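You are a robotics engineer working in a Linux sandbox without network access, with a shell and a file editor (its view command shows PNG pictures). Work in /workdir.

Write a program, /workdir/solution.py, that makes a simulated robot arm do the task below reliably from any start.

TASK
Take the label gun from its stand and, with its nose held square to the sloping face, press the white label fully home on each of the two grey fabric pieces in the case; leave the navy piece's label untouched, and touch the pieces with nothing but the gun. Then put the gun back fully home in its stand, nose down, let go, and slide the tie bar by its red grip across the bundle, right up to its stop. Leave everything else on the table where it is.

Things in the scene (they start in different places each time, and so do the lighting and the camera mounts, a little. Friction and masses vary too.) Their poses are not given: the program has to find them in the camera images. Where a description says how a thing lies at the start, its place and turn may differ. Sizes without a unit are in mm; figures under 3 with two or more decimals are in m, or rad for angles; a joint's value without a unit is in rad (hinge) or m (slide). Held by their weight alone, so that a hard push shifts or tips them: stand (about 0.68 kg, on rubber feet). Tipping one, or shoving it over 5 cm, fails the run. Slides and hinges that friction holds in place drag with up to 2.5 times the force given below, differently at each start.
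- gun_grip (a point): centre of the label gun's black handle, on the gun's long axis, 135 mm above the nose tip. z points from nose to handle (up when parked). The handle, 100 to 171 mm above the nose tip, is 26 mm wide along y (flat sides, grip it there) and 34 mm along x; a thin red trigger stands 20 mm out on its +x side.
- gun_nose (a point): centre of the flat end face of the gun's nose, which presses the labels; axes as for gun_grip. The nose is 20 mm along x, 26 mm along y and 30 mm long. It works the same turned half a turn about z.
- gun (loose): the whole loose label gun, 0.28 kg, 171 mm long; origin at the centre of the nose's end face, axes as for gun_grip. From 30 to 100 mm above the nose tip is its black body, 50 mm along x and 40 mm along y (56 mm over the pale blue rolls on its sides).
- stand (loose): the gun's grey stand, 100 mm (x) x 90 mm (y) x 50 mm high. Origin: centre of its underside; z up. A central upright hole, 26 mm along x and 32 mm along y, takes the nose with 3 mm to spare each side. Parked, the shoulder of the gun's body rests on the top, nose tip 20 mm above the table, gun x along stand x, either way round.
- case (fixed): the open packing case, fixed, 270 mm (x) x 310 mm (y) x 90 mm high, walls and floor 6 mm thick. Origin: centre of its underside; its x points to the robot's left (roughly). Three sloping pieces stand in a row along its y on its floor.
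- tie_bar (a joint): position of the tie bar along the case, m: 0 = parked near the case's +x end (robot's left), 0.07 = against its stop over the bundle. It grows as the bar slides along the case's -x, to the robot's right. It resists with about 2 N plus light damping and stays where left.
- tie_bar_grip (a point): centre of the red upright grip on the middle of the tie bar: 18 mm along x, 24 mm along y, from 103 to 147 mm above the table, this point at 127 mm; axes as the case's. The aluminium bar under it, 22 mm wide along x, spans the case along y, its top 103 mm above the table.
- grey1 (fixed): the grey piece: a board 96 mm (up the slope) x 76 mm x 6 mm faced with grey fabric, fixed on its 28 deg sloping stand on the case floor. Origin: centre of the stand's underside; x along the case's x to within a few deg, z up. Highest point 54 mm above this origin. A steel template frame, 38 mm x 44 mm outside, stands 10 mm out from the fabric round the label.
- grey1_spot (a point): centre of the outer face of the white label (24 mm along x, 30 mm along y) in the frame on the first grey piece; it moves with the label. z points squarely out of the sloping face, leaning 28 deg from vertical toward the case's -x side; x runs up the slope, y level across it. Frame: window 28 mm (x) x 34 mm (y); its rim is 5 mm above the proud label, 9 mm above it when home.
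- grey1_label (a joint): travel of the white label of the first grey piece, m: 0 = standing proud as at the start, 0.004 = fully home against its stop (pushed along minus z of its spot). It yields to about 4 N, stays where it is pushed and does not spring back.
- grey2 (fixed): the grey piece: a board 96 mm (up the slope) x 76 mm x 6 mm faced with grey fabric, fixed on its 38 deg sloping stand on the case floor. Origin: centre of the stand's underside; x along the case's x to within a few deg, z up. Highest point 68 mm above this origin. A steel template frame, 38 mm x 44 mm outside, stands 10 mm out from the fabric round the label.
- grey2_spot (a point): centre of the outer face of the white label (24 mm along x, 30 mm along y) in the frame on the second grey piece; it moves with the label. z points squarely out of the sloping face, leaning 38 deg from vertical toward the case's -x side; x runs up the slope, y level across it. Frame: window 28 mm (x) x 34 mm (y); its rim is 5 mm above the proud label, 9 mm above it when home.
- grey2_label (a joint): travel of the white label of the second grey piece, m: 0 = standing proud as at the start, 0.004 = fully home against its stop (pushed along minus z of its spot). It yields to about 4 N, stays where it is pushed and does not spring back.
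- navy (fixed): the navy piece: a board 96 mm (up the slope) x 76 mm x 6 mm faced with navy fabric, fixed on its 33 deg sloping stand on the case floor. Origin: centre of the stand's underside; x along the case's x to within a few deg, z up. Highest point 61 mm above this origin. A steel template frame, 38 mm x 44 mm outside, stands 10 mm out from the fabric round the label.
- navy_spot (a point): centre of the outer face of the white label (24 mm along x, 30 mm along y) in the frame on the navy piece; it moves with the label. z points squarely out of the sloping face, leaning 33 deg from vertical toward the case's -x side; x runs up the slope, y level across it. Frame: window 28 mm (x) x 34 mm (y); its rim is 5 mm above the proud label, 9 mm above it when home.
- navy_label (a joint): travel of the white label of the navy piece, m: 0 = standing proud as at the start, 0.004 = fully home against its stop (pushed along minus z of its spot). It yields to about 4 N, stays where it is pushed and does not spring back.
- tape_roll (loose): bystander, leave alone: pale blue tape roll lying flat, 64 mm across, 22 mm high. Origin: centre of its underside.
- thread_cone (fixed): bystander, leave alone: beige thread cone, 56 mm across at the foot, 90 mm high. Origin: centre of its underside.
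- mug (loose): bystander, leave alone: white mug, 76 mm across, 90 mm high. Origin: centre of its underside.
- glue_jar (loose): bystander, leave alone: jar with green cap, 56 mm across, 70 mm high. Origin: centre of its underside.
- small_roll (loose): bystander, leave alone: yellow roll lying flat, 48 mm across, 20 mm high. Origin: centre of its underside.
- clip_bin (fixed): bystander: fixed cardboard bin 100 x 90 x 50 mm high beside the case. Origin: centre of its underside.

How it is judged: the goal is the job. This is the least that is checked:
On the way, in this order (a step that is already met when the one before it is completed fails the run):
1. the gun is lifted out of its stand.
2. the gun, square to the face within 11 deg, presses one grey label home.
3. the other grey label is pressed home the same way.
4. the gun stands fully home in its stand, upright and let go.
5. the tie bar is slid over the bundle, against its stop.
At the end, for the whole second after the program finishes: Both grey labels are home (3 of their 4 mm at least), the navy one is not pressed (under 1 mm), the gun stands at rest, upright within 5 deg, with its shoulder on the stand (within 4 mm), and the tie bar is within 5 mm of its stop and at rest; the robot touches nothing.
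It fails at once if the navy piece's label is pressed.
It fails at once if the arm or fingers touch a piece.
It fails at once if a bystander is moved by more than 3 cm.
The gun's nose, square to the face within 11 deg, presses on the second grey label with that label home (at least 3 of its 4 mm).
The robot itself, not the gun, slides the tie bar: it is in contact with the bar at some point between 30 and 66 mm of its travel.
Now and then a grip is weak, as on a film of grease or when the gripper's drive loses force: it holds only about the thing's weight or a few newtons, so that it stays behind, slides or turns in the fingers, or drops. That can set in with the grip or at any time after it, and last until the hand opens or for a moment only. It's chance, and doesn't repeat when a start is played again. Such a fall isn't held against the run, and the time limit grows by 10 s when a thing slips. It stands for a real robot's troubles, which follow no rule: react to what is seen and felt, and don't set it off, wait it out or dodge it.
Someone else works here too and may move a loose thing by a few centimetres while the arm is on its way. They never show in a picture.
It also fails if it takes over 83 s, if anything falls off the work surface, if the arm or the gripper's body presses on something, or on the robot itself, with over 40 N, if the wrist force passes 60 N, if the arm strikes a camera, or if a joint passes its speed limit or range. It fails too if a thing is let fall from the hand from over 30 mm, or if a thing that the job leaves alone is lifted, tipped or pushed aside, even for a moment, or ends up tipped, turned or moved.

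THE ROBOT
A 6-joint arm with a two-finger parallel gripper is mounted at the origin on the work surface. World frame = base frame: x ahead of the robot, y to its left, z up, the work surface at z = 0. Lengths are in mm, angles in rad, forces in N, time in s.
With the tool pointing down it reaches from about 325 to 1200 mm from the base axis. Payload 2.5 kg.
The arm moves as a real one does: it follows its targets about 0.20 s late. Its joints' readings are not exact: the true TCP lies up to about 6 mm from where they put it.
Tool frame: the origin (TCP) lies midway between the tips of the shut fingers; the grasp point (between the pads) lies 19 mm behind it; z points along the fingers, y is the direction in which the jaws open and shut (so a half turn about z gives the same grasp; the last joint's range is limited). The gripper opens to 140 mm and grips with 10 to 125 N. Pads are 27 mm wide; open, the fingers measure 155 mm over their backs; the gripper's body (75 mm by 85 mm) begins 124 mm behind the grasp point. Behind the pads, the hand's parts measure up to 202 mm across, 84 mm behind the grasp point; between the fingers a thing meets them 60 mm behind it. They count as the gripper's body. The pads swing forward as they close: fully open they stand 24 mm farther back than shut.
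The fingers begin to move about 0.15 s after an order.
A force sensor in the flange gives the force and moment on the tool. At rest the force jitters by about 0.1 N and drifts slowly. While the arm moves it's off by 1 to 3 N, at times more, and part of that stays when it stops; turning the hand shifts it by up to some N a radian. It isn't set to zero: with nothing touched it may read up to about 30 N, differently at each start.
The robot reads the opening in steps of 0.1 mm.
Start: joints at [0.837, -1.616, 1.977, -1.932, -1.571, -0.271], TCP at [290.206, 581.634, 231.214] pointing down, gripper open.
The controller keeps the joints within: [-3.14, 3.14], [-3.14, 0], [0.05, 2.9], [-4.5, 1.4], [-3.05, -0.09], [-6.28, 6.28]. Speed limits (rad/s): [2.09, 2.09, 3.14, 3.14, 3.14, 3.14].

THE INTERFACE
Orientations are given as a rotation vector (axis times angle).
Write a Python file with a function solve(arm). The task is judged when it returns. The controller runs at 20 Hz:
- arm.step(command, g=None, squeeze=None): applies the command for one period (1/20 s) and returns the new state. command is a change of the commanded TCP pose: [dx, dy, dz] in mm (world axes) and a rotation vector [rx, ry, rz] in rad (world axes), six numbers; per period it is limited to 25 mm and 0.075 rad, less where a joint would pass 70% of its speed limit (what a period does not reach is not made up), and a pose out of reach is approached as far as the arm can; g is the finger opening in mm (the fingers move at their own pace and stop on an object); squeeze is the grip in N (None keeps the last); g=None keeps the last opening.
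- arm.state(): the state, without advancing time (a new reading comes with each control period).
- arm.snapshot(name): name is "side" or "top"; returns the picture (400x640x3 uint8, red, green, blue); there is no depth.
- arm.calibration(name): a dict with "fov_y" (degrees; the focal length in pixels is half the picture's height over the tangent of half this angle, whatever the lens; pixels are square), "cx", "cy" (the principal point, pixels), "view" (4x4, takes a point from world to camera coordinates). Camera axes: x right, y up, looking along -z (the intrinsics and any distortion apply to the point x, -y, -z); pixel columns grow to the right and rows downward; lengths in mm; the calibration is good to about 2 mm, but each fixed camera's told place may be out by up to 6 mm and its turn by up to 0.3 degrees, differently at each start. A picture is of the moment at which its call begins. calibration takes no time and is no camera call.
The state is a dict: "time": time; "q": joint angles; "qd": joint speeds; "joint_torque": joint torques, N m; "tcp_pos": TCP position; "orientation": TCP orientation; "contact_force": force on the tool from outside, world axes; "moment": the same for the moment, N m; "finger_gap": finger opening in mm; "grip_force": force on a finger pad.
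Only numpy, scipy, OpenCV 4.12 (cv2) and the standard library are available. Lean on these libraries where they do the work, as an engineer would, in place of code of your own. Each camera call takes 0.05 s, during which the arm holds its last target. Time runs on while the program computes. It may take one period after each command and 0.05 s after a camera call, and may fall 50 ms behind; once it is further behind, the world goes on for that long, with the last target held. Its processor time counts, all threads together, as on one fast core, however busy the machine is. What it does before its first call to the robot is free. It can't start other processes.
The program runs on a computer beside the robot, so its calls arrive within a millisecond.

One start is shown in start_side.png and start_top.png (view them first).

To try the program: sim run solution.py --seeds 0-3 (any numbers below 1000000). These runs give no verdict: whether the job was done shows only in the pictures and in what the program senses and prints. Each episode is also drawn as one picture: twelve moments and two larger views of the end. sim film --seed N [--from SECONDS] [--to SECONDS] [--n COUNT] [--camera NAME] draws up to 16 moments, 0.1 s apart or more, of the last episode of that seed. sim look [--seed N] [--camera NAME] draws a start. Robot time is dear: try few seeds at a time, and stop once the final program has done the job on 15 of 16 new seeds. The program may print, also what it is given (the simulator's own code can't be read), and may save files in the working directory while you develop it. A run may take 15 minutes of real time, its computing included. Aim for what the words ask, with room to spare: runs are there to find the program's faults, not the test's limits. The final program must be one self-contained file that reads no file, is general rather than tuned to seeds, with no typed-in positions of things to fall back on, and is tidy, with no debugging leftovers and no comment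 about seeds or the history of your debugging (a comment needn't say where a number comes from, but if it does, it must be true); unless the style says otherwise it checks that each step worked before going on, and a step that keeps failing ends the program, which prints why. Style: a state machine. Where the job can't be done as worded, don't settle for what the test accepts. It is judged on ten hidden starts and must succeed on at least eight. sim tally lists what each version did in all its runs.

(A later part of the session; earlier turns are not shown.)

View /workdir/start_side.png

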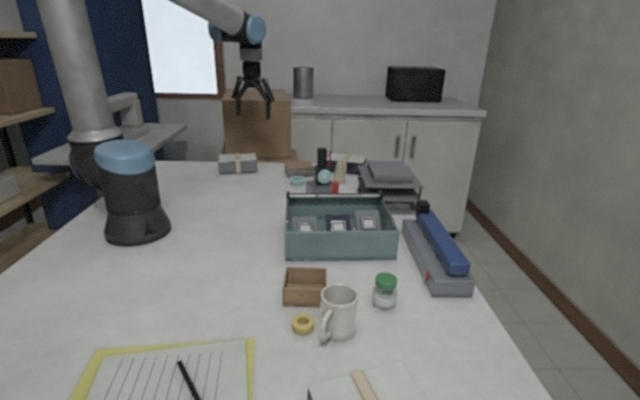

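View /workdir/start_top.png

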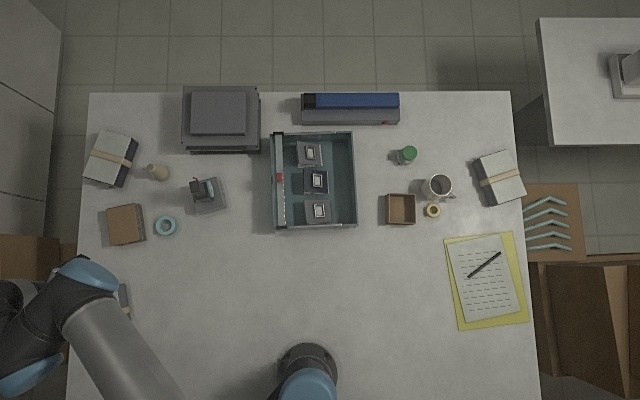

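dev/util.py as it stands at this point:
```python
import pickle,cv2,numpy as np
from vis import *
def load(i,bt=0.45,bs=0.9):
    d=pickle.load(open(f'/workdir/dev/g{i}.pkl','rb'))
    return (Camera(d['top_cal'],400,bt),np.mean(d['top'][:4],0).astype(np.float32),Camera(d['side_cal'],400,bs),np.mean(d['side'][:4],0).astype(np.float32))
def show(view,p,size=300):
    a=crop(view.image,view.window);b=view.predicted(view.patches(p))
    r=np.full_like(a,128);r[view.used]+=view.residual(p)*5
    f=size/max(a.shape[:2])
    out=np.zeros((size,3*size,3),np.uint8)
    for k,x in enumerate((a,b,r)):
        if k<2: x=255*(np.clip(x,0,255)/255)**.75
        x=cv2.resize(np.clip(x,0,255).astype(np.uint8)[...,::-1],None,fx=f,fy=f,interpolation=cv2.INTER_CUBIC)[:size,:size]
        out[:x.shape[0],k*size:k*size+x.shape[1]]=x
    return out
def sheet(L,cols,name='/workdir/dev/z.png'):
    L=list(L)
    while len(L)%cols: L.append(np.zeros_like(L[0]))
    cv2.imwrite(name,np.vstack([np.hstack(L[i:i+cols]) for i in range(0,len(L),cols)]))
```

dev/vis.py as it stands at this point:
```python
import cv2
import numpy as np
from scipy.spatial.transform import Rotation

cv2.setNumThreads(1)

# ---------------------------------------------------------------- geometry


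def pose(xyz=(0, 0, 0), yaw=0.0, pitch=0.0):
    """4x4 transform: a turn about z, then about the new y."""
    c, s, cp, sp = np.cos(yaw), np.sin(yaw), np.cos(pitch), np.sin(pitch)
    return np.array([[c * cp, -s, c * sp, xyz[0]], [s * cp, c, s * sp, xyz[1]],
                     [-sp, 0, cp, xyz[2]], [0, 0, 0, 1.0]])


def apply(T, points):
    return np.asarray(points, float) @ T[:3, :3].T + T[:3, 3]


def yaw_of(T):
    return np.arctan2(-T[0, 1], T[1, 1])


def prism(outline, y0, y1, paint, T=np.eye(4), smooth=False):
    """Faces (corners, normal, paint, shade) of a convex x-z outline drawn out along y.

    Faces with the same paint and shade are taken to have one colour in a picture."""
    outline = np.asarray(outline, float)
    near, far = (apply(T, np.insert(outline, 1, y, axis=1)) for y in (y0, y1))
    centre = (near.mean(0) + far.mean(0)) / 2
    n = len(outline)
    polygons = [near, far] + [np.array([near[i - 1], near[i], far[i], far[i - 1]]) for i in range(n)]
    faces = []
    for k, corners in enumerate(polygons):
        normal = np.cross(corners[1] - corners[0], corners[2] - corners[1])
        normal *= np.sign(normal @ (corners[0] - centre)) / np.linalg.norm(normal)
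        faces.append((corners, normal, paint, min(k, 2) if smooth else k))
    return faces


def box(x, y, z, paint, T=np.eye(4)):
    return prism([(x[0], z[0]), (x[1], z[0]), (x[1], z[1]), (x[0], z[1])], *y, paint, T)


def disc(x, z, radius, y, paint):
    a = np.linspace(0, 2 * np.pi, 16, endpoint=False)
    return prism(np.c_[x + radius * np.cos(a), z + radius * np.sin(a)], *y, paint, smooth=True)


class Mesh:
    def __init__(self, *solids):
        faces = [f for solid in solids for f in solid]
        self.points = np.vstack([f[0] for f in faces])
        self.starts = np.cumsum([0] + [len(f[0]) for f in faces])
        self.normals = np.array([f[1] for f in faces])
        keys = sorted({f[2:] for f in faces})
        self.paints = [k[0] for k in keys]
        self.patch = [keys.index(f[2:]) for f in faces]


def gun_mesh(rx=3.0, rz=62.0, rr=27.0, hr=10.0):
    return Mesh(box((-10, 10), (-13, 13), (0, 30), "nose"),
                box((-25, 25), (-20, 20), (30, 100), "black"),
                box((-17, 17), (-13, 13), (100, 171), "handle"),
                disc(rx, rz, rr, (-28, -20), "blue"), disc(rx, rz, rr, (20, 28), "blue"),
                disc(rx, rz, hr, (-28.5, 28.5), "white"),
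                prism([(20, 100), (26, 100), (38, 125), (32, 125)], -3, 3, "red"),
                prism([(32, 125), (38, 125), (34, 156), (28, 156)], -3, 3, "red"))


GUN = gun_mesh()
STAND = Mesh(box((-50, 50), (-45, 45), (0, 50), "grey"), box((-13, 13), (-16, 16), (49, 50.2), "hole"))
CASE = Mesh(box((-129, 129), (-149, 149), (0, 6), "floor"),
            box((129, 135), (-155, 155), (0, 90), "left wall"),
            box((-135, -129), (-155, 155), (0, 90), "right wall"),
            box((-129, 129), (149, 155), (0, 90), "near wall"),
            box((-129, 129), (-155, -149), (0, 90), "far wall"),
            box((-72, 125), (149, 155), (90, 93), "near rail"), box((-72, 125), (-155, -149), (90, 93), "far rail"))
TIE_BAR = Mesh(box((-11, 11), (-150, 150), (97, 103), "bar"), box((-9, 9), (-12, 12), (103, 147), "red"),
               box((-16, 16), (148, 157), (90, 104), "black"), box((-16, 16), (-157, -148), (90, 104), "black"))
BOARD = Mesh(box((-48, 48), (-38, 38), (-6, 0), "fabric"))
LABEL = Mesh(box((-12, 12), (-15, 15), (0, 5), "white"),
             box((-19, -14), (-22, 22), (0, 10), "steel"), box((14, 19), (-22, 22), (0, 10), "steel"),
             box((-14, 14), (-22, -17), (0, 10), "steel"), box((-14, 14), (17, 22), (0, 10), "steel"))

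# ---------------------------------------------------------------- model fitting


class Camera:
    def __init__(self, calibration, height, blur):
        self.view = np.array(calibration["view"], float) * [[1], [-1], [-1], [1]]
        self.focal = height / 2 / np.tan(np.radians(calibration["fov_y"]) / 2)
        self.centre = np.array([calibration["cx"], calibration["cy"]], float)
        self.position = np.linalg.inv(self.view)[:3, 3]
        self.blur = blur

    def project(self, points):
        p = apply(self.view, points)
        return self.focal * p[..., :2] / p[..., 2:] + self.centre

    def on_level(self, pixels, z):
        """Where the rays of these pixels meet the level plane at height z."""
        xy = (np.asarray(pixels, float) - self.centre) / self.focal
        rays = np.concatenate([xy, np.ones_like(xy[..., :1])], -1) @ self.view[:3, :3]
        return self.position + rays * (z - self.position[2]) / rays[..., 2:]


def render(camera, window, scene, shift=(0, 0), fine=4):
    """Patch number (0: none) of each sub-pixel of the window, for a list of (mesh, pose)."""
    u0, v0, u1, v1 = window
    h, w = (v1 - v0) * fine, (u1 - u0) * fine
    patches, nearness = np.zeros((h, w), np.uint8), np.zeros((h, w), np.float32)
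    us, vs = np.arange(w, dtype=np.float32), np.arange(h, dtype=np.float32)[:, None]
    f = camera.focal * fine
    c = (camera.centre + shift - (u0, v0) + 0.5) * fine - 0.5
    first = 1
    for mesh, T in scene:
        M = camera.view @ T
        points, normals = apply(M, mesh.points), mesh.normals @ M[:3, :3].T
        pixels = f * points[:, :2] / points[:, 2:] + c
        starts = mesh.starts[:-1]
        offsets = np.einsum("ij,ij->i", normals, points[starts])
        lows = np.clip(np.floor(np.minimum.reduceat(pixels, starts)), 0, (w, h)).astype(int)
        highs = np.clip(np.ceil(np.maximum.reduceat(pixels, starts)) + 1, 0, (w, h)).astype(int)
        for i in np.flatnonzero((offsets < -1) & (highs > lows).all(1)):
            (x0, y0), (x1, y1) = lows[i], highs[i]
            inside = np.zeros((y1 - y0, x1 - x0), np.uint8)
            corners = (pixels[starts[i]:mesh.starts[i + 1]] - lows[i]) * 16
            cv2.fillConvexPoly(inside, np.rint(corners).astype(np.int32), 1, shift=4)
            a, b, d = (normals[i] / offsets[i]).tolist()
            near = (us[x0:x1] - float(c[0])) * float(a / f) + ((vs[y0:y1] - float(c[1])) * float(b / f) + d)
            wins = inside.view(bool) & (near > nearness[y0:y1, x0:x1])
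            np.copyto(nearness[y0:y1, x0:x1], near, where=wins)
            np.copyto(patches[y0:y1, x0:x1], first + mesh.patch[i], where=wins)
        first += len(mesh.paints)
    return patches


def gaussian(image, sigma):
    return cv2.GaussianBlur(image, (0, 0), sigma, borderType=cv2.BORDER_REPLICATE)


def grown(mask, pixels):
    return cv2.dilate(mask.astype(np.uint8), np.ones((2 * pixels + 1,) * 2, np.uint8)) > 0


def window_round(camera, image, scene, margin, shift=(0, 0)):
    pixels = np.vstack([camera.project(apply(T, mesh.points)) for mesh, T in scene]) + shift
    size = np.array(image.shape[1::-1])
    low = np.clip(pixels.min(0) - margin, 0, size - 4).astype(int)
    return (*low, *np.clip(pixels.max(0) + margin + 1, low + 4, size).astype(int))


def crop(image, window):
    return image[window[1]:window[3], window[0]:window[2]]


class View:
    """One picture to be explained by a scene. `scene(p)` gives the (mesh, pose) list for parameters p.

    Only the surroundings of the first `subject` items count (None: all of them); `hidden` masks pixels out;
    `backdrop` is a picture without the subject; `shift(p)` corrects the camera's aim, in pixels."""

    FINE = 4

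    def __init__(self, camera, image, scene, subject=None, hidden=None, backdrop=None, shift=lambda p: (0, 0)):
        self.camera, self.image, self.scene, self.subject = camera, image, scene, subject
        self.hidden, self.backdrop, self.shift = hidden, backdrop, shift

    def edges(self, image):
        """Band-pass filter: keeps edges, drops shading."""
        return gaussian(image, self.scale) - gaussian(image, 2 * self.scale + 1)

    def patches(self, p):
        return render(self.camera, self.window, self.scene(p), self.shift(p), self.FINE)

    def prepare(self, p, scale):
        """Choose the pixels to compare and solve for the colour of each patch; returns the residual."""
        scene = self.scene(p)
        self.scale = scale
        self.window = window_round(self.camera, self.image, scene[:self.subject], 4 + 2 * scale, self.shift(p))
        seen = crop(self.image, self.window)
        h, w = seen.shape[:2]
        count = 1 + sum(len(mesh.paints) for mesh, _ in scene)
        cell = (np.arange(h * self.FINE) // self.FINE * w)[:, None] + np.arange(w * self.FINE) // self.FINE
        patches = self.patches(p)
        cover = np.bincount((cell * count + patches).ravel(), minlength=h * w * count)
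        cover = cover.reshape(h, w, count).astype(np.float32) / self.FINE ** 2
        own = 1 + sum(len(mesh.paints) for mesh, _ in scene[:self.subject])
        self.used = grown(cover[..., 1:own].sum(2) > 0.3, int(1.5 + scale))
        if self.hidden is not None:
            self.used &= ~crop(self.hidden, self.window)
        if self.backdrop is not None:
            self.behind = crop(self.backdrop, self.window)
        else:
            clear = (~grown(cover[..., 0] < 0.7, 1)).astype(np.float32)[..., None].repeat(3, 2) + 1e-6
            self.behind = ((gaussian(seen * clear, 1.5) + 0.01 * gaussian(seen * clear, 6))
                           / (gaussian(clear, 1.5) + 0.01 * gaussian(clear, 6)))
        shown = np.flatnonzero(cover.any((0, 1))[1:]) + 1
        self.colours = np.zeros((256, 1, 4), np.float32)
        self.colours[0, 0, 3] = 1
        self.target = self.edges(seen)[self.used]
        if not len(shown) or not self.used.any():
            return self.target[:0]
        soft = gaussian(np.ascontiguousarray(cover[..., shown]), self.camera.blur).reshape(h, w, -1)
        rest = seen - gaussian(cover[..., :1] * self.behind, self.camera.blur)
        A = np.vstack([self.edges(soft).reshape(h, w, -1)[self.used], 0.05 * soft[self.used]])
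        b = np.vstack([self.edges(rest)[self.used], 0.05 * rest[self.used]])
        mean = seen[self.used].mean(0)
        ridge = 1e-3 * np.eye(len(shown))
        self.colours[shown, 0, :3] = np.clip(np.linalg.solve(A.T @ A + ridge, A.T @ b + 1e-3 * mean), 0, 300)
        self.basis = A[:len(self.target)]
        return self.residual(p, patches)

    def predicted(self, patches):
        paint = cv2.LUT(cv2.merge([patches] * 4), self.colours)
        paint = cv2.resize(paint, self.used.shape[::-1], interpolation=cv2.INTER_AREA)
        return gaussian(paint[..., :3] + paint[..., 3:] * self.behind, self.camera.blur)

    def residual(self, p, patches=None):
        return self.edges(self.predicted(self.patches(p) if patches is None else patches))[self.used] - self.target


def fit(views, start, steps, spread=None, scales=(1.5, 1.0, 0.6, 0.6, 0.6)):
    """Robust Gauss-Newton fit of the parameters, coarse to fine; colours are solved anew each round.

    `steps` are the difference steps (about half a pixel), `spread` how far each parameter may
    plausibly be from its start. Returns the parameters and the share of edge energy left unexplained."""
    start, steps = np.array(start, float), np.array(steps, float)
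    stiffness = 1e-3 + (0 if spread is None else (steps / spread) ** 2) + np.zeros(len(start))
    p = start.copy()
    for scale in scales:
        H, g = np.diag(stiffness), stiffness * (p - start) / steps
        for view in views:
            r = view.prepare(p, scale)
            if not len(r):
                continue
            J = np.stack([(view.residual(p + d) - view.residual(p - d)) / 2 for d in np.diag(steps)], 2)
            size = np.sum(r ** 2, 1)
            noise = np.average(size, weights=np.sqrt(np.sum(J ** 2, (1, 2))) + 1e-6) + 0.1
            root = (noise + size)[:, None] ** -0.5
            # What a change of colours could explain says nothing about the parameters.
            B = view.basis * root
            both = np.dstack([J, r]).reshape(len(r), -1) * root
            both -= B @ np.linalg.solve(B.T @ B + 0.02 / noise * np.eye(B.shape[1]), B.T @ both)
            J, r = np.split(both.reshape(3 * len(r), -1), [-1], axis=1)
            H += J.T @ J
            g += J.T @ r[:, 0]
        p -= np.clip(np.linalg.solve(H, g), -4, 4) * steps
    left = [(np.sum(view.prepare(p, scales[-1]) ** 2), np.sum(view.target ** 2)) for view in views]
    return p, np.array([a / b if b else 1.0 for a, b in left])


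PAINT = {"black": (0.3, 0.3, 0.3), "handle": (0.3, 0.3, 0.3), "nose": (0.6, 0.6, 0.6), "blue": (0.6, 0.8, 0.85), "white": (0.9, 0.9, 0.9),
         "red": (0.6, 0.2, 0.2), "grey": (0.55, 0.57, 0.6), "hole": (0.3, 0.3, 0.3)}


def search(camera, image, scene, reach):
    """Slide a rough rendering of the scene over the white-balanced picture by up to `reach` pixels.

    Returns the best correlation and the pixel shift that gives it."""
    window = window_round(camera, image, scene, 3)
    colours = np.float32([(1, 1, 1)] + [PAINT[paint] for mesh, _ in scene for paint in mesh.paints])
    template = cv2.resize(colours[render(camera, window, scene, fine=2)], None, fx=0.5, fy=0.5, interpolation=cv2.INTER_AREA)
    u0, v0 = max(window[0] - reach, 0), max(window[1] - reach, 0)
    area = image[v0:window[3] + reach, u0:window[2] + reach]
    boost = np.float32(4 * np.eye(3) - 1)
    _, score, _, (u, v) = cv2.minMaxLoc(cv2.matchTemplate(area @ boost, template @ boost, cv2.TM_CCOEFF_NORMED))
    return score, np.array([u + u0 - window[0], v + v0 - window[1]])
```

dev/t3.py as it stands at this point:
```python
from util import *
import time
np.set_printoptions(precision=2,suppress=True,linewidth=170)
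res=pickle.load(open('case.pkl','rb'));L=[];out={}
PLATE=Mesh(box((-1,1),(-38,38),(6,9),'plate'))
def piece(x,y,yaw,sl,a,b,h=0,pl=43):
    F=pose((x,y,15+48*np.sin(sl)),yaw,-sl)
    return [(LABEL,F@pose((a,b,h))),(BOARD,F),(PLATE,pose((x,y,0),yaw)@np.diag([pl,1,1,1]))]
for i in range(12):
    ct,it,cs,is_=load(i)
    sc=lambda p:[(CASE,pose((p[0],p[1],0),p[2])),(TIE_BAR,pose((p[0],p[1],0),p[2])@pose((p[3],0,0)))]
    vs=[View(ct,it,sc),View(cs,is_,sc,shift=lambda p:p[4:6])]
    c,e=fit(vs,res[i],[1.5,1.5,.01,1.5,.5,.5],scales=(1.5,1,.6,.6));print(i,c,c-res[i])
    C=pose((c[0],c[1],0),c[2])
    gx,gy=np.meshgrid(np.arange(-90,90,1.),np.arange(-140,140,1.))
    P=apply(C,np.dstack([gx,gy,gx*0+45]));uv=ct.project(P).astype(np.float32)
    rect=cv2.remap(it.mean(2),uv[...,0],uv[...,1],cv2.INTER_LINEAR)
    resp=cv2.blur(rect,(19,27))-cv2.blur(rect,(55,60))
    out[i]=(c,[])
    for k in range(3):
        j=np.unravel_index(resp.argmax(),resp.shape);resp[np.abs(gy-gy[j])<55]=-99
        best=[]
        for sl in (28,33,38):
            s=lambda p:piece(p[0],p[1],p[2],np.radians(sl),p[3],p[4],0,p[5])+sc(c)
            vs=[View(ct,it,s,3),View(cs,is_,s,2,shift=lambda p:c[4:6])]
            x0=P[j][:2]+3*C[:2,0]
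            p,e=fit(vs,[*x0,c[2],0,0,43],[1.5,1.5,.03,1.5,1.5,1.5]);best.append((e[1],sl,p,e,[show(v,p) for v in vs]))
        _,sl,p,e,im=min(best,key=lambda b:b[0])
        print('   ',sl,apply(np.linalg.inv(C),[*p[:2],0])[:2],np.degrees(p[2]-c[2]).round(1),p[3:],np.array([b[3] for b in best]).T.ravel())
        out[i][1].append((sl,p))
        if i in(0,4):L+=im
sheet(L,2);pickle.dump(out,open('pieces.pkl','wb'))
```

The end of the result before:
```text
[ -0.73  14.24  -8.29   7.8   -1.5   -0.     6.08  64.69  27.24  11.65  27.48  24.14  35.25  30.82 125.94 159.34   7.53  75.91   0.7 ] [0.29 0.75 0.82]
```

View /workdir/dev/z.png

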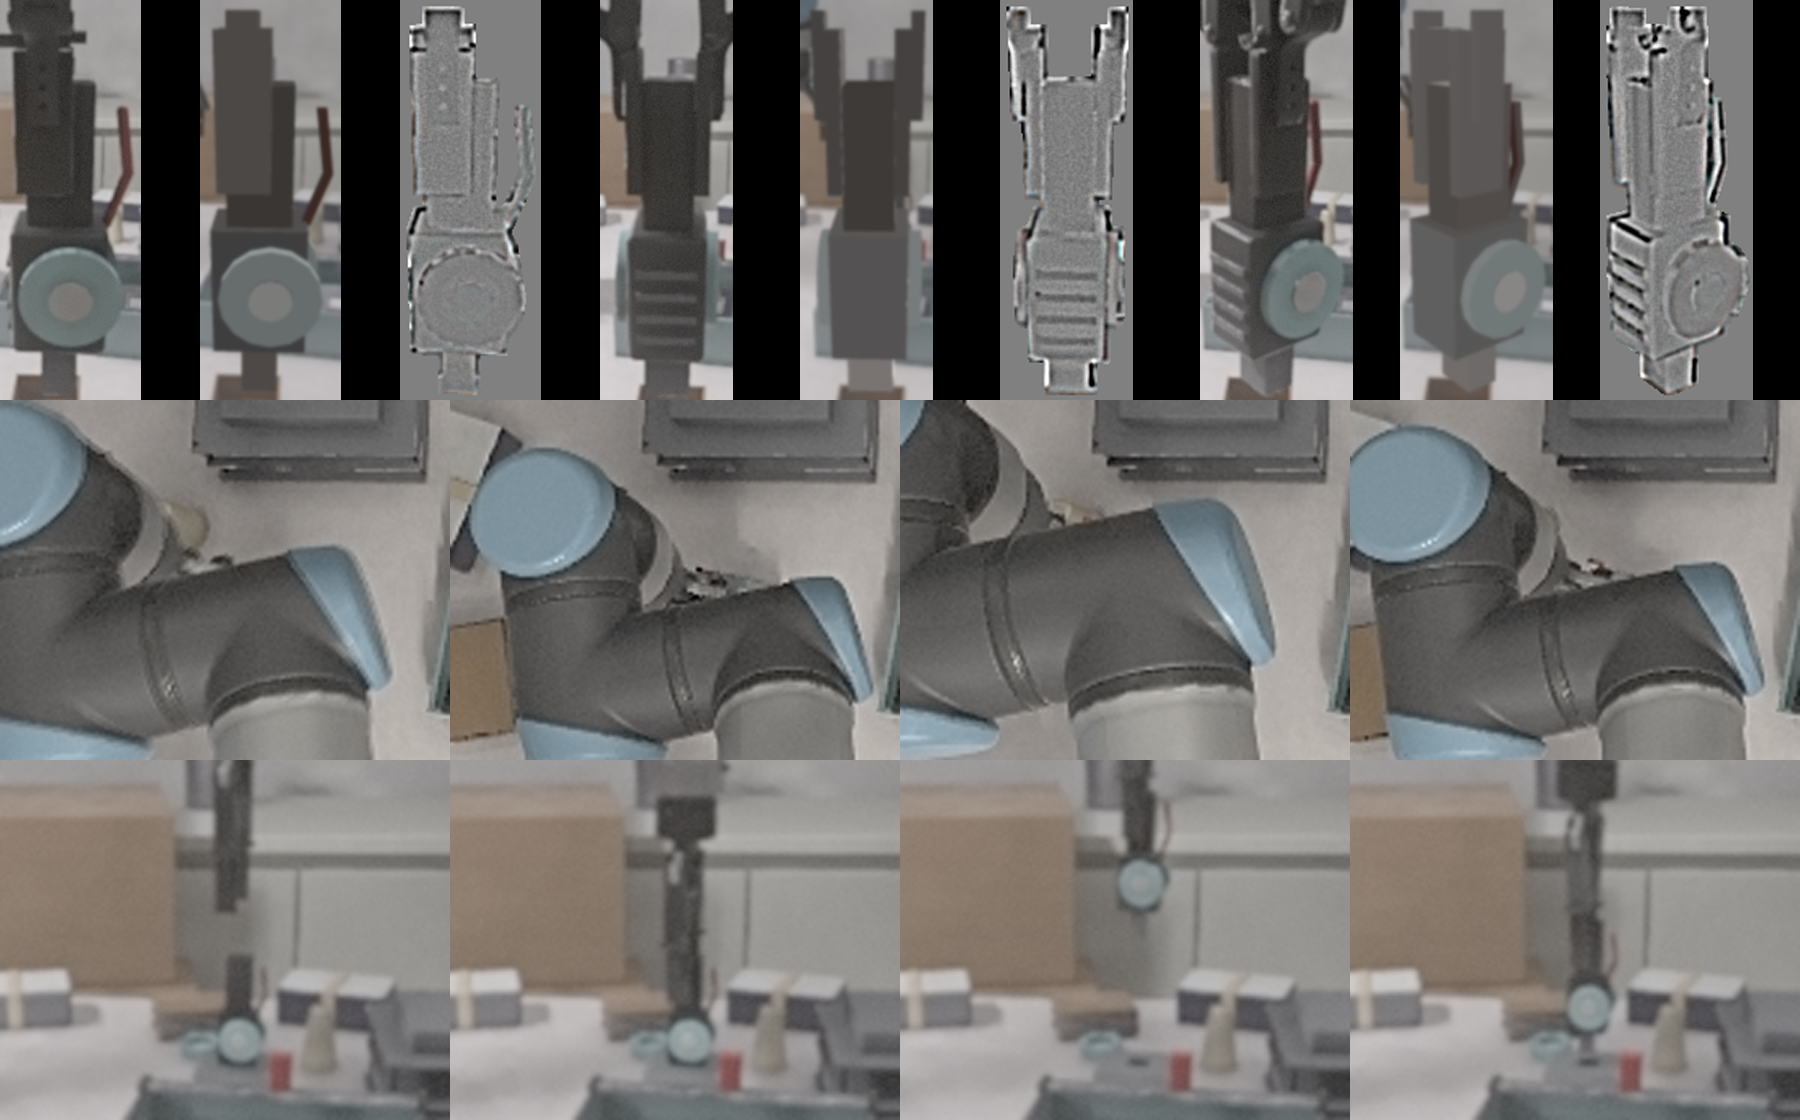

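```bash
cd /workdir/dev; python3 - <<'E'
s=open('vis.py').read()
s=s.replace("rx=3.0, rz=62.0, rr=27.0, hr=10.0","rx=6.0, rz=65.0, rr=27.0, hr=11.5")
s=s.replace("[(20, 100), (26, 100), (38, 125), (32, 125)], -3, 3","[(21.5, 98), (26.5, 98), (37.5, 126), (32.5, 126)], -2.5, 2.5").replace("[(32, 125), (38, 125), (34, 156), (28, 156)], -3, 3","[(32.5, 126), (37.5, 126), (33.5, 159), (28.5, 159)], -2.5, 2.5")
s+='''
FINGER = Mesh(box((-13.5, 13.5), (0, 7.5), (-68, 0), "pad"), box((-7, 7), (7.5, 13), (-68, -35), "pad"))
def fingers(T,gap): return [(FINGER,T@pose(yaw=a)@pose((0,gap/2,0))) for a in (0,np.pi)]
UPPER=Mesh(box((-30,30),(-70,70),(-150,-66),'pad'))
PLATE=Mesh(box((-43,43),(-38,38),(6,9),'plate'))
def piece(x,y,yaw,sl,dz=0):
    F=pose((x,y,15+dz+48*np.sin(sl)),yaw,-sl)
    return [(LABEL,F),(BOARD,F),(PLATE,pose((x,y,0),yaw))]
'''
open('vis.py','w').write(s)
E
cat > t6.py <<'E'
from util import *
import time
np.set_printoptions(precision=2,suppress=True,linewidth=170)
log,pics=pickle.load(open('ex1.pkl','rb'));ct,it,cs,is_=load(5)
c,pc=pickle.load(open('pieces.pkl','rb'))[5];sl=np.radians([33,28,38])
case=[(CASE,pose((c[0],c[1],0),c[2])),(TIE_BAR,pose((c[0],c[1],0),c[2])@pose((c[3],0,0)))]
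sc=lambda p:sum([piece(*p[3*k:3*k+3],sl[k]) for k in range(3)],[])+case
t=time.time()
vs=[View(ct,it,sc,9),View(cs,is_,sc,9,shift=lambda p:p[9:])]
P,e=fit(vs,[*np.concatenate([p[:3] for _,p in pc]),*c[4:]],[1.5,1.5,.03]*3+[.5,.5],scales=(1,.6,.6,.6));print(P,e,c[4:],time.time()-t)
L=[show(v,P) for v in vs]
def tool(s):
    T=np.eye(4);T[:3,3]=s['tcp_pos'];T[:3,:3]=Rotation.from_rotvec(s['orientation']).as_matrix();return T
H=pose((0,0,122))@np.diag([1,-1,-1,1]);Hi=pose((7.8,0,-1.5))@np.linalg.inv(H)
for bd in (1,0):
 for n in('far','h70_1','h30_1','p1','h70_2','h30_2','p2'):
  T=tool(pics[n]['s']);o=[]
  for pit in(0,1):
    s=lambda p:[(GUN,pose(p[:3])@T@pose(pitch=p[3])@Hi)]+fingers(pose(p[:3])@T,25)
    vs=[]
    for cam,nm,b,sh in((ct,'top',it,(0,0)),(cs,'side',is_,P[9:])):
        hid=render(cam,(0,0,640,400),[(UPPER,T)],sh,1)>0
        vs.append(View(cam,np.mean(pics[n][nm],0).astype(np.float32),s,hidden=grown(hid,2),backdrop=b if bd else None,shift=lambda p,sh=sh:sh))
    t=time.time();p,e=fit(vs,[0,0,0,0],[1.5,1.5,1.5,.02],spread=np.array([20,20,20,1 if pit else 1e-4]),scales=(2,1.5,1,.6,.6,.6))
    G=s(p)[0][1];o+=[(G[:3,3]-(T@np.linalg.inv(H))[:3,3])@G[:3,:3],np.degrees(p[3]).round(1),e]
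    if bd and pit and n in('far','h70_1','h30_1','h70_2','h30_2'):L+=[show(v,p) for v in vs]
  print(n,*o,round(time.time()-t,2))
sheet(L,2)
E
OMP_NUM_THREADS=1 python3 t6.py
```

View /workdir/dev/z.png

```text
[577.79 -16.56   1.42 673.9  -31.45   1.45 483.49 -13.48   1.42   0.52   0.24] [0.23 0.18] [ 1.01 -0.77] 0.5953419208526611
far [6.46 7.12 2.5 ] 0.0 [0.34 0.32] [10.83  6.9   1.32] 2.4 [0.37 0.3 ] 0.22
h70_1 [ 5.59  5.49 -0.67] -0.0 [0.4  0.42] [ 8.96  5.63 -0.02] 2.1 [0.36 0.44] 0.22
h30_1 [ 6.44  5.27 -0.35] 0.0 [0.35 0.43] [10.99  5.38  0.62] 3.4 [0.32 0.42] 0.21
p1 [ 3.92  4.55 -3.41] -0.0 [0.42 0.73] [ 2.9   4.48 -3.51] -0.9 [0.42 0.73] 0.2
h70_2 [9.17 5.21 1.01] 0.0 [0.38 0.27] [10.28  5.21  0.69] 1.2 [0.38 0.29] 0.23
h30_2 [9.93 5.01 2.34] -0.0 [0.4  0.22] [10.    5.    2.43] 0.1 [0.4  0.22] 0.22
p2 [8.52 5.29 0.35] -0.0 [0.44 0.77] [7.69 4.83 1.66] -1.3 [0.47 0.77] 0.21
far [ 5.17  3.59 -0.77] 0.0 [0.61 0.6 ] [10.01  3.45 -2.16] 3.4 [0.51 0.61] 0.21
h70_1 [ 4.77  1.08 -5.21] 0.0 [0.58 0.44] [ 5.69  1.   -5.93] 0.8 [0.6  0.44] 0.21
h30_1 [ 4.6   2.4  -2.32] 0.0 [0.5  0.54] [ 9.85  2.66 -2.97] 3.4 [0.51 0.51] 0.2
p1 [ 5.8   4.21 -1.24] 0.0 [0.44 0.46] [11.35  4.28 -1.58] 3.9 [0.42 0.43] 0.2
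h70_2 [ 9.07  5.06 -0.69] 0.0 [0.4 0.3] [9.05 5.1  0.38] -0.1 [0.4  0.29] 0.22
h30_2 [9.35 4.71 1.68] -0.0 [0.42 0.22] [7.91 4.89 1.53] -1.1 [0.41 0.22] 0.21
p2 [10.68  4.76  2.72] -0.0 [0.48 0.34] [11.98  4.7   2.95] 1.3 [0.48 0.33] 0.21
```

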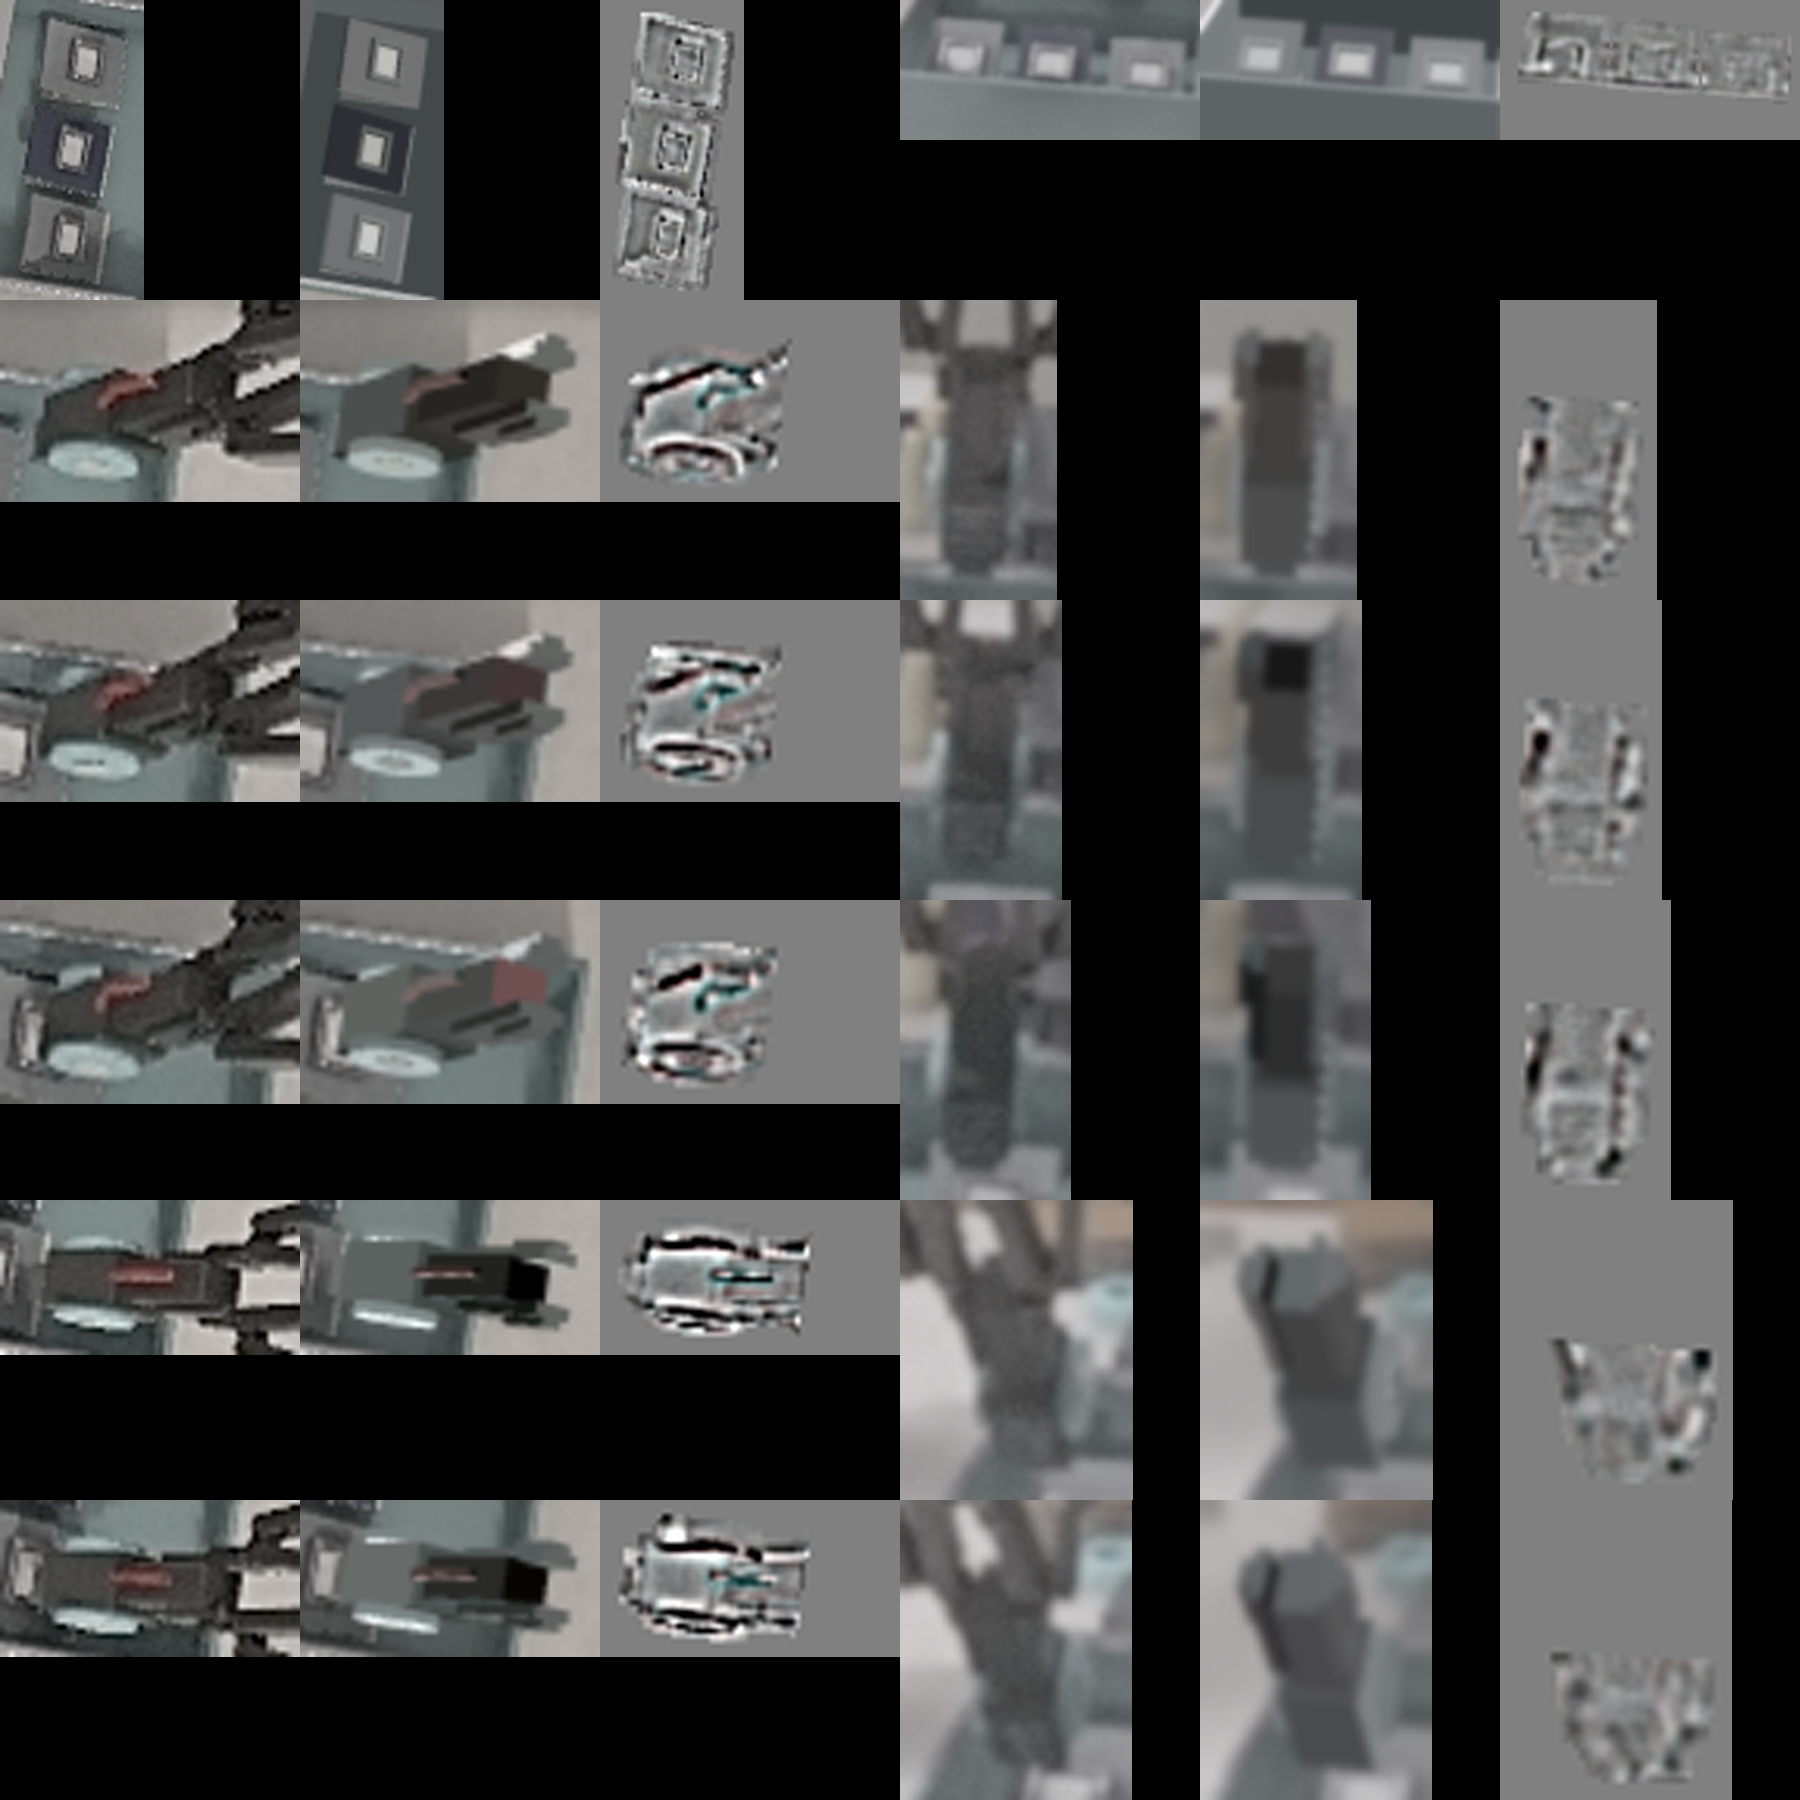

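```bash
cd /workdir/dev; python3 - <<'E'
s=open('vis.py').read()
a=s.index("        if self.backdrop is not None:\n");b=s.index("        shown = ")
s=s[:a]+'''        clear = ~grown(cover[..., 0] < 0.7, 1)
        if self.hidden is not None:
            clear &= ~crop(self.hidden, self.window)
        if self.backdrop is None:
            self.behind = filled(seen, clear, 1.5)
        else:
            backdrop = crop(self.backdrop, self.window) + 5
            self.behind = backdrop * filled(seen / backdrop, clear, 2.5)
'''+s[b:]
s=s.replace("def window_round",'''def filled(image, known, sigma):
    """The image smoothly continued from its known pixels into the rest."""
    weight = np.repeat(known[..., None], 3, 2) + np.float32(1e-6)
    return ((gaussian(image * weight, sigma) + 0.01 * gaussian(image * weight, 6))
            / (gaussian(weight, sigma) + 0.01 * gaussian(weight, 6)))


def window_round''')
s=s.replace("0.05 * soft","O['lf'] * soft").replace("0.05 * rest","O['lf'] * rest").replace("class Camera:","O=dict(lf=.05,cb=0,sh=0,cw=1,rob=1)\nclass Camera:")
s=s.replace("return gaussian(paint[..., :3] + paint[..., 3:] * self.behind, self.camera.blur)","""im = gaussian(paint[..., :3] + paint[..., 3:] * self.behind, self.camera.blur)
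        if O['cb']:
            y=(im@np.float32([.3,.59,.11]))[...,None]
            im=y+gaussian(im-y,O['cb'])
        return im""")
s=s.replace("root = (noise + size)","root = (O['rob']*noise + size)")
s=s.replace("UPPER=Mesh(box((-30,30),(-70,70),(-150,-66),'pad'))",'''UPPER=Mesh(box((-30,30),(-75,75),(-200,-104),'pad'))
def links(li=0):
    A=pose(yaw=np.pi/2)
    return Mesh(prism([(13,-66),(26,-66),(26,-104),(12,-104)],-13.5,13.5,'pad',A),prism([(26,-66),(44,-76),(42,-84),(26,-81)],-10,10,'pad',A),prism([(32,-80),(44,-76),(51,-104),(40,-104)],-12,12,'pad',A))
LINKS=links()
def hand(T): return fingers(T,25)+[(LINKS,T@pose(yaw=a)) for a in (0,np.pi)]''')
open('vis.py','w').write(s)
s=open('t6.py').read()
s=s[:s.index('for bd in')]+'''
def run(tag,names=('far','h70_1','h30_1','h70_2','h30_2'),draw=False,sp=1e-3):
 o=[]
 for n in names:
    T=tool(pics[n]['s'])
    s=lambda p:[(GUN,pose(p[:3])@T@pose((p[4],0,p[5]),pitch=p[3])@Hi)]+hand(pose(p[:3])@T)
    vs=[]
    for cam,nm,b,sh in((ct,'top',it,(0,0)),(cs,'side',is_,P[9:])):
        hid=render(cam,(0,0,640,400),[(UPPER,pose((-5,0,0))@T)],sh,1)>0
        vs.append(View(cam,np.mean(pics[n][nm],0).astype(np.float32),s,hidden=grown(hid,1),backdrop=b,shift=lambda p,sh=sh:sh))
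    p,e=fit(vs,[0,0,0,0,0,0],[1.5,1.5,1.5,.02,1.5,1.5],spread=np.array([20,20,20,.02*sp,sp,sp]),scales=(2,1.5,1,.6,.6,.6))
    G=s(p)[0][1];o+=[[*(G[:3,3]-(T@np.linalg.inv(H))[:3,3])@G[:3,:3],*e,*p[3:]*[57,1,1]]]
    if draw:L.extend(show(v,p) for v in vs)
 o=np.array(o);print(tag,*o.T[:3].round(1),o[:,3:5].mean(0),o[:,5:].round(1).tolist() if sp>.1 else '')
run('base')
for k,vals in dict(lf=(.2,.5),cb=(.8,1.3),rob=(.2,5)).items():
  old=O[k]
  for v in vals: O[k]=v;run(f'{k}={v}')
  O[k]=old
O['cb']=1;O['lf']=.2
for bt,bs in((.3,.7),(.6,1.1),(.45,.9)): ct.blur,cs.blur=bt,bs;run(f'blur {bt} {bs}',draw=bt==.45)
run('loose',sp=10)
sheet(L,2)
'''
open('t6.py','w').write(s)
E
OMP_NUM_THREADS=1 python3 t6.py
```

View /workdir/dev/z.png

```text
[577.79 -16.56   1.42 673.9  -31.45   1.45 483.49 -13.48   1.42   0.52   0.24] [0.23 0.18] [ 1.01 -0.77] 0.6135807037353516
base [ 6.4  7.   7.1 10.3 10.3] [6.8 5.1 6.  6.6 6.1] [ 1.6  0.9  1.4 -0.4  0.5] [0.36 0.35] 
lf=0.2 [ 6.4  7.   7.2  9.7 10.5] [6.9 5.4 6.4 6.6 6.3] [ 1.4  0.7  1.9 -0.7  0.8] [0.35 0.35] 
lf=0.5 [ 6.1  6.5  7.2  9.4 10.2] [7.  6.  6.5 6.7 6.4] [ 1.2  1.1  1.5 -1.   0.3] [0.34 0.36] 
cb=0.8 [ 6.4  7.   6.9 10.3 10.4] [6.8 5.1 5.9 6.6 6.2] [ 1.5  0.9  1.4 -0.4  0.6] [0.36 0.36] 
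cb=1.3 [ 6.2  6.9  7.1 10.  10.4] [6.8 4.9 5.9 6.5 6.2] [ 1.7  0.6  1.4 -0.5  0.6] [0.36 0.36] 
rob=0.2 [ 6.6  7.5  7.1 10.1 10.4] [5.5 2.1 3.7 5.3 5.5] [ 1.7 -1.5  0.6  0.4  1.2] [0.48 0.42] 
rob=5 [ 6.   6.6  7.2  9.8 10. ] [7.2 7.2 7.1 7.2 6.8] [ 1.2  2.   2.4 -0.8 -0.3] [0.31 0.33] 
blur 0.3 0.7 [ 5.9  6.5  7.1 10.2 10.5] [6.6 5.3 6.  6.6 6.4] [ 2.3  0.6  1.8 -0.5  0.7] [0.38 0.38] 
blur 0.6 1.1 [ 6.2  7.   6.9  9.7 10.3] [7.  5.7 6.2 6.8 6. ] [ 1.1  1.3  1.4 -0.4  0.3] [0.33 0.35] 
blur 0.45 0.9 [ 6.4  6.9  7.2  9.7 10.5] [6.9 5.5 6.4 6.7 6.3] [ 1.3  0.9  1.9 -0.6  0.7] [0.35 0.35] 
loose [11.5  6.6 10.9  4.3  7.4] [6.8 5.  6.4 6.4 6.3] [-0.1 -1.2  2.5 -2.9  0.1] [0.36 0.34] [[3.5, -3.5, 1.9], [0.4, -3.3, 1.0], [2.3, 1.7, 1.1], [-1.8, -3.3, 4.7], [-1.7, 0.1, 2.2]]
```

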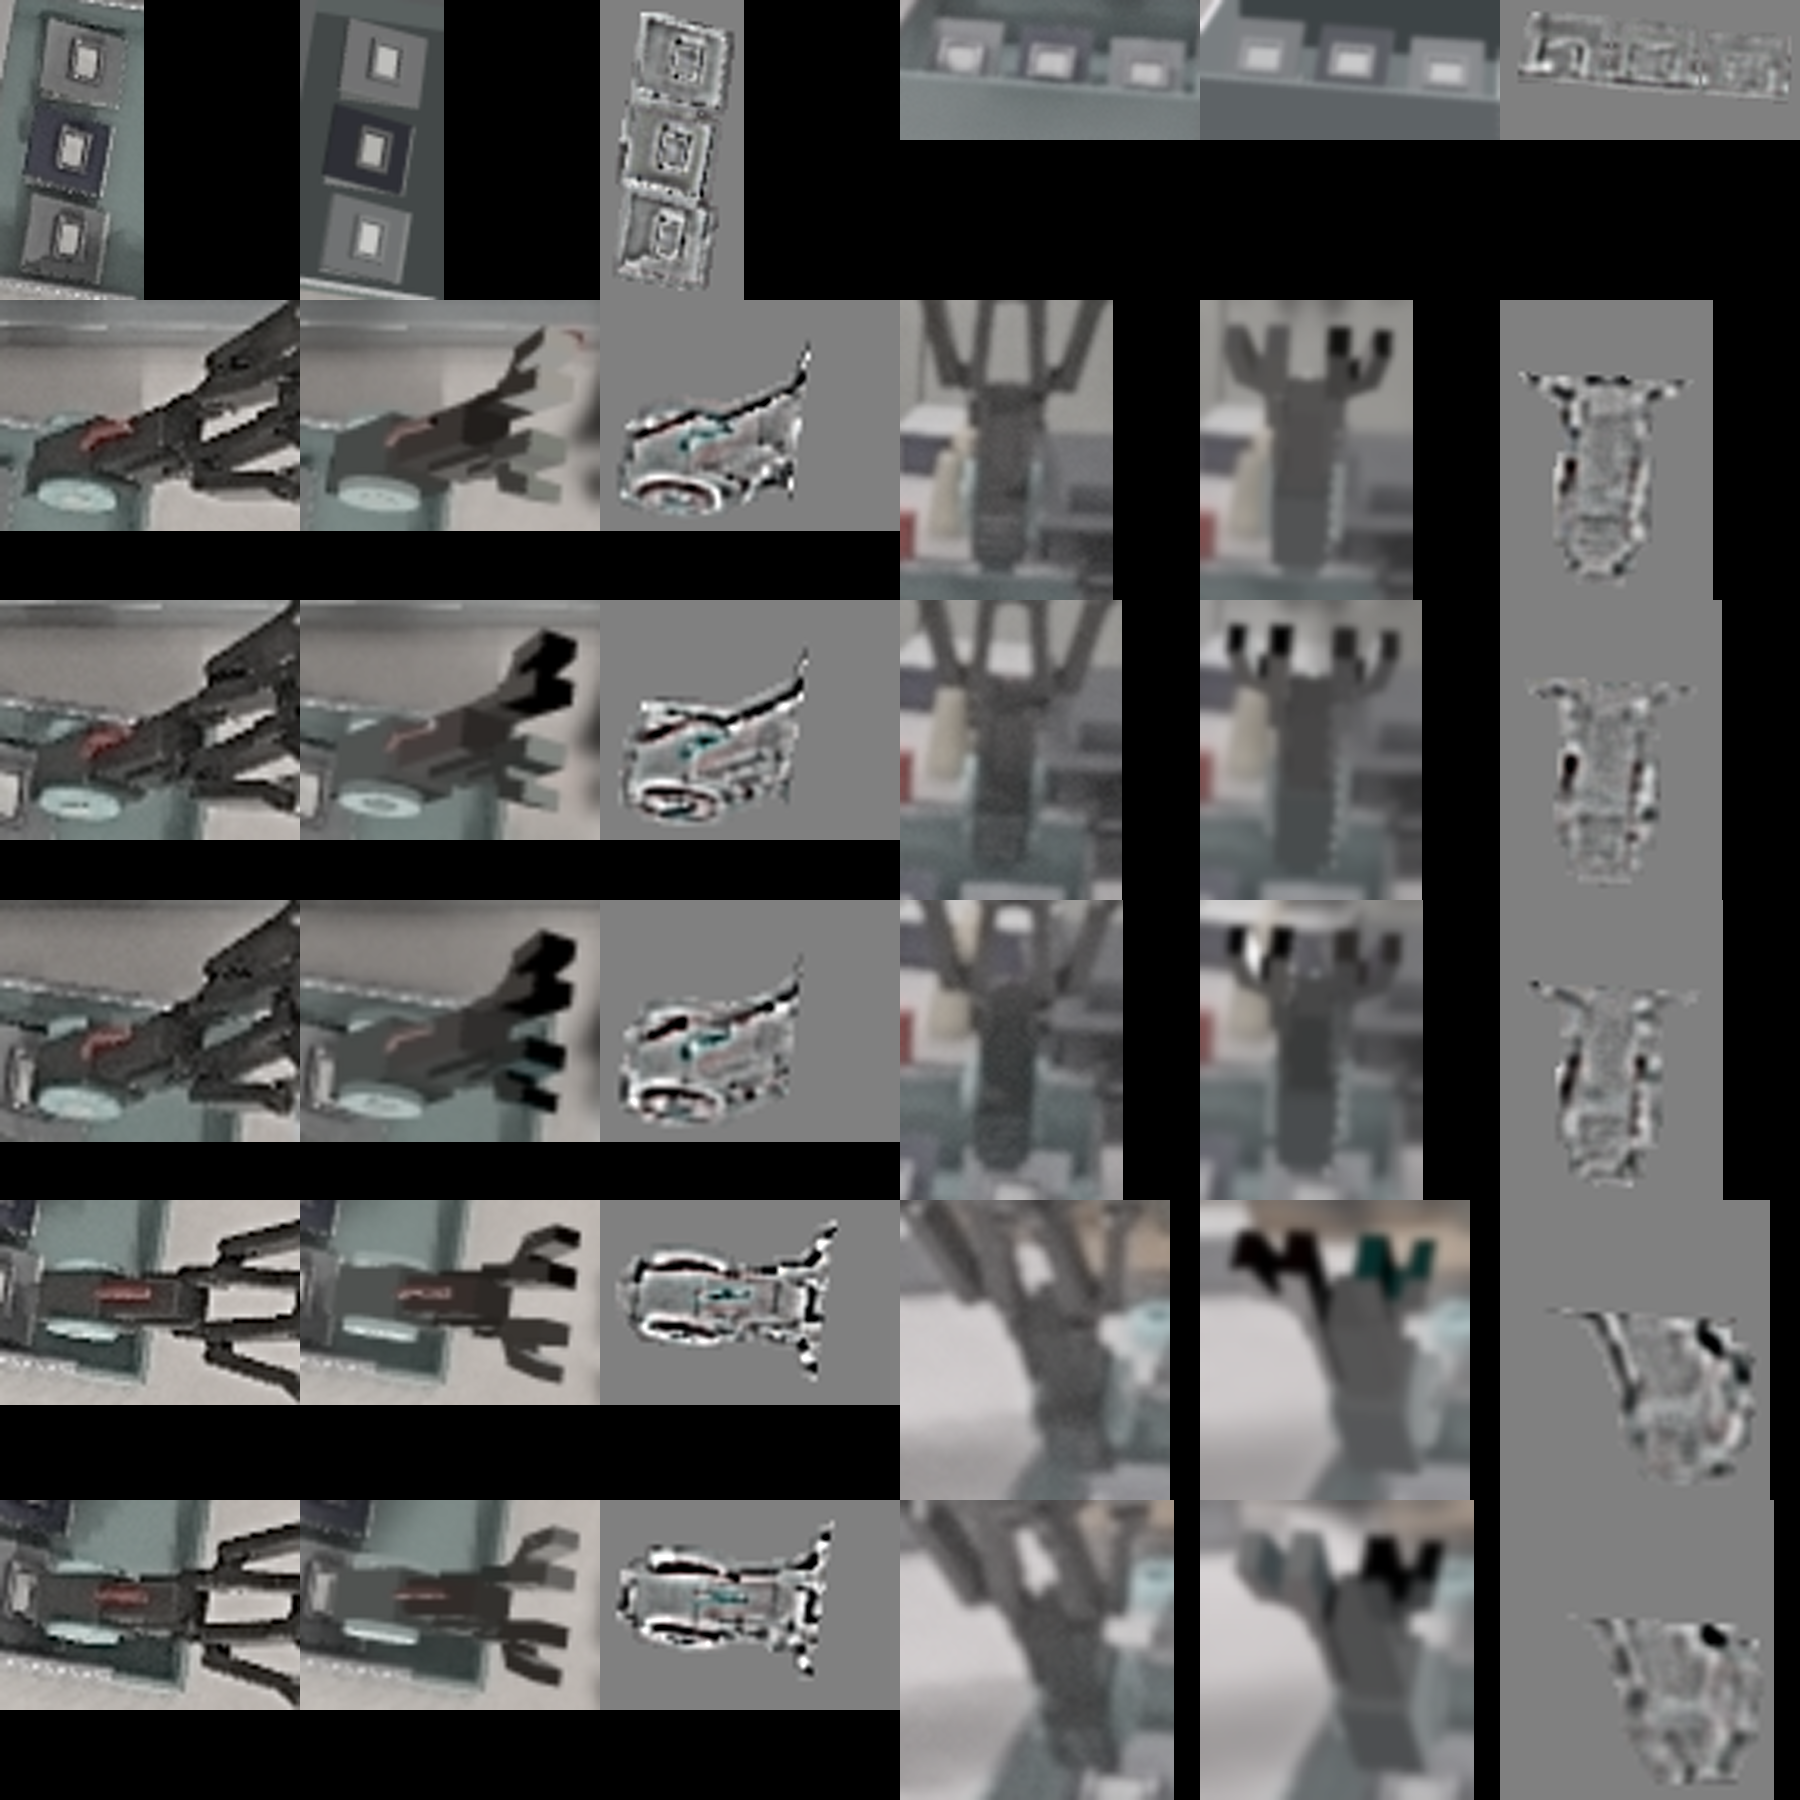

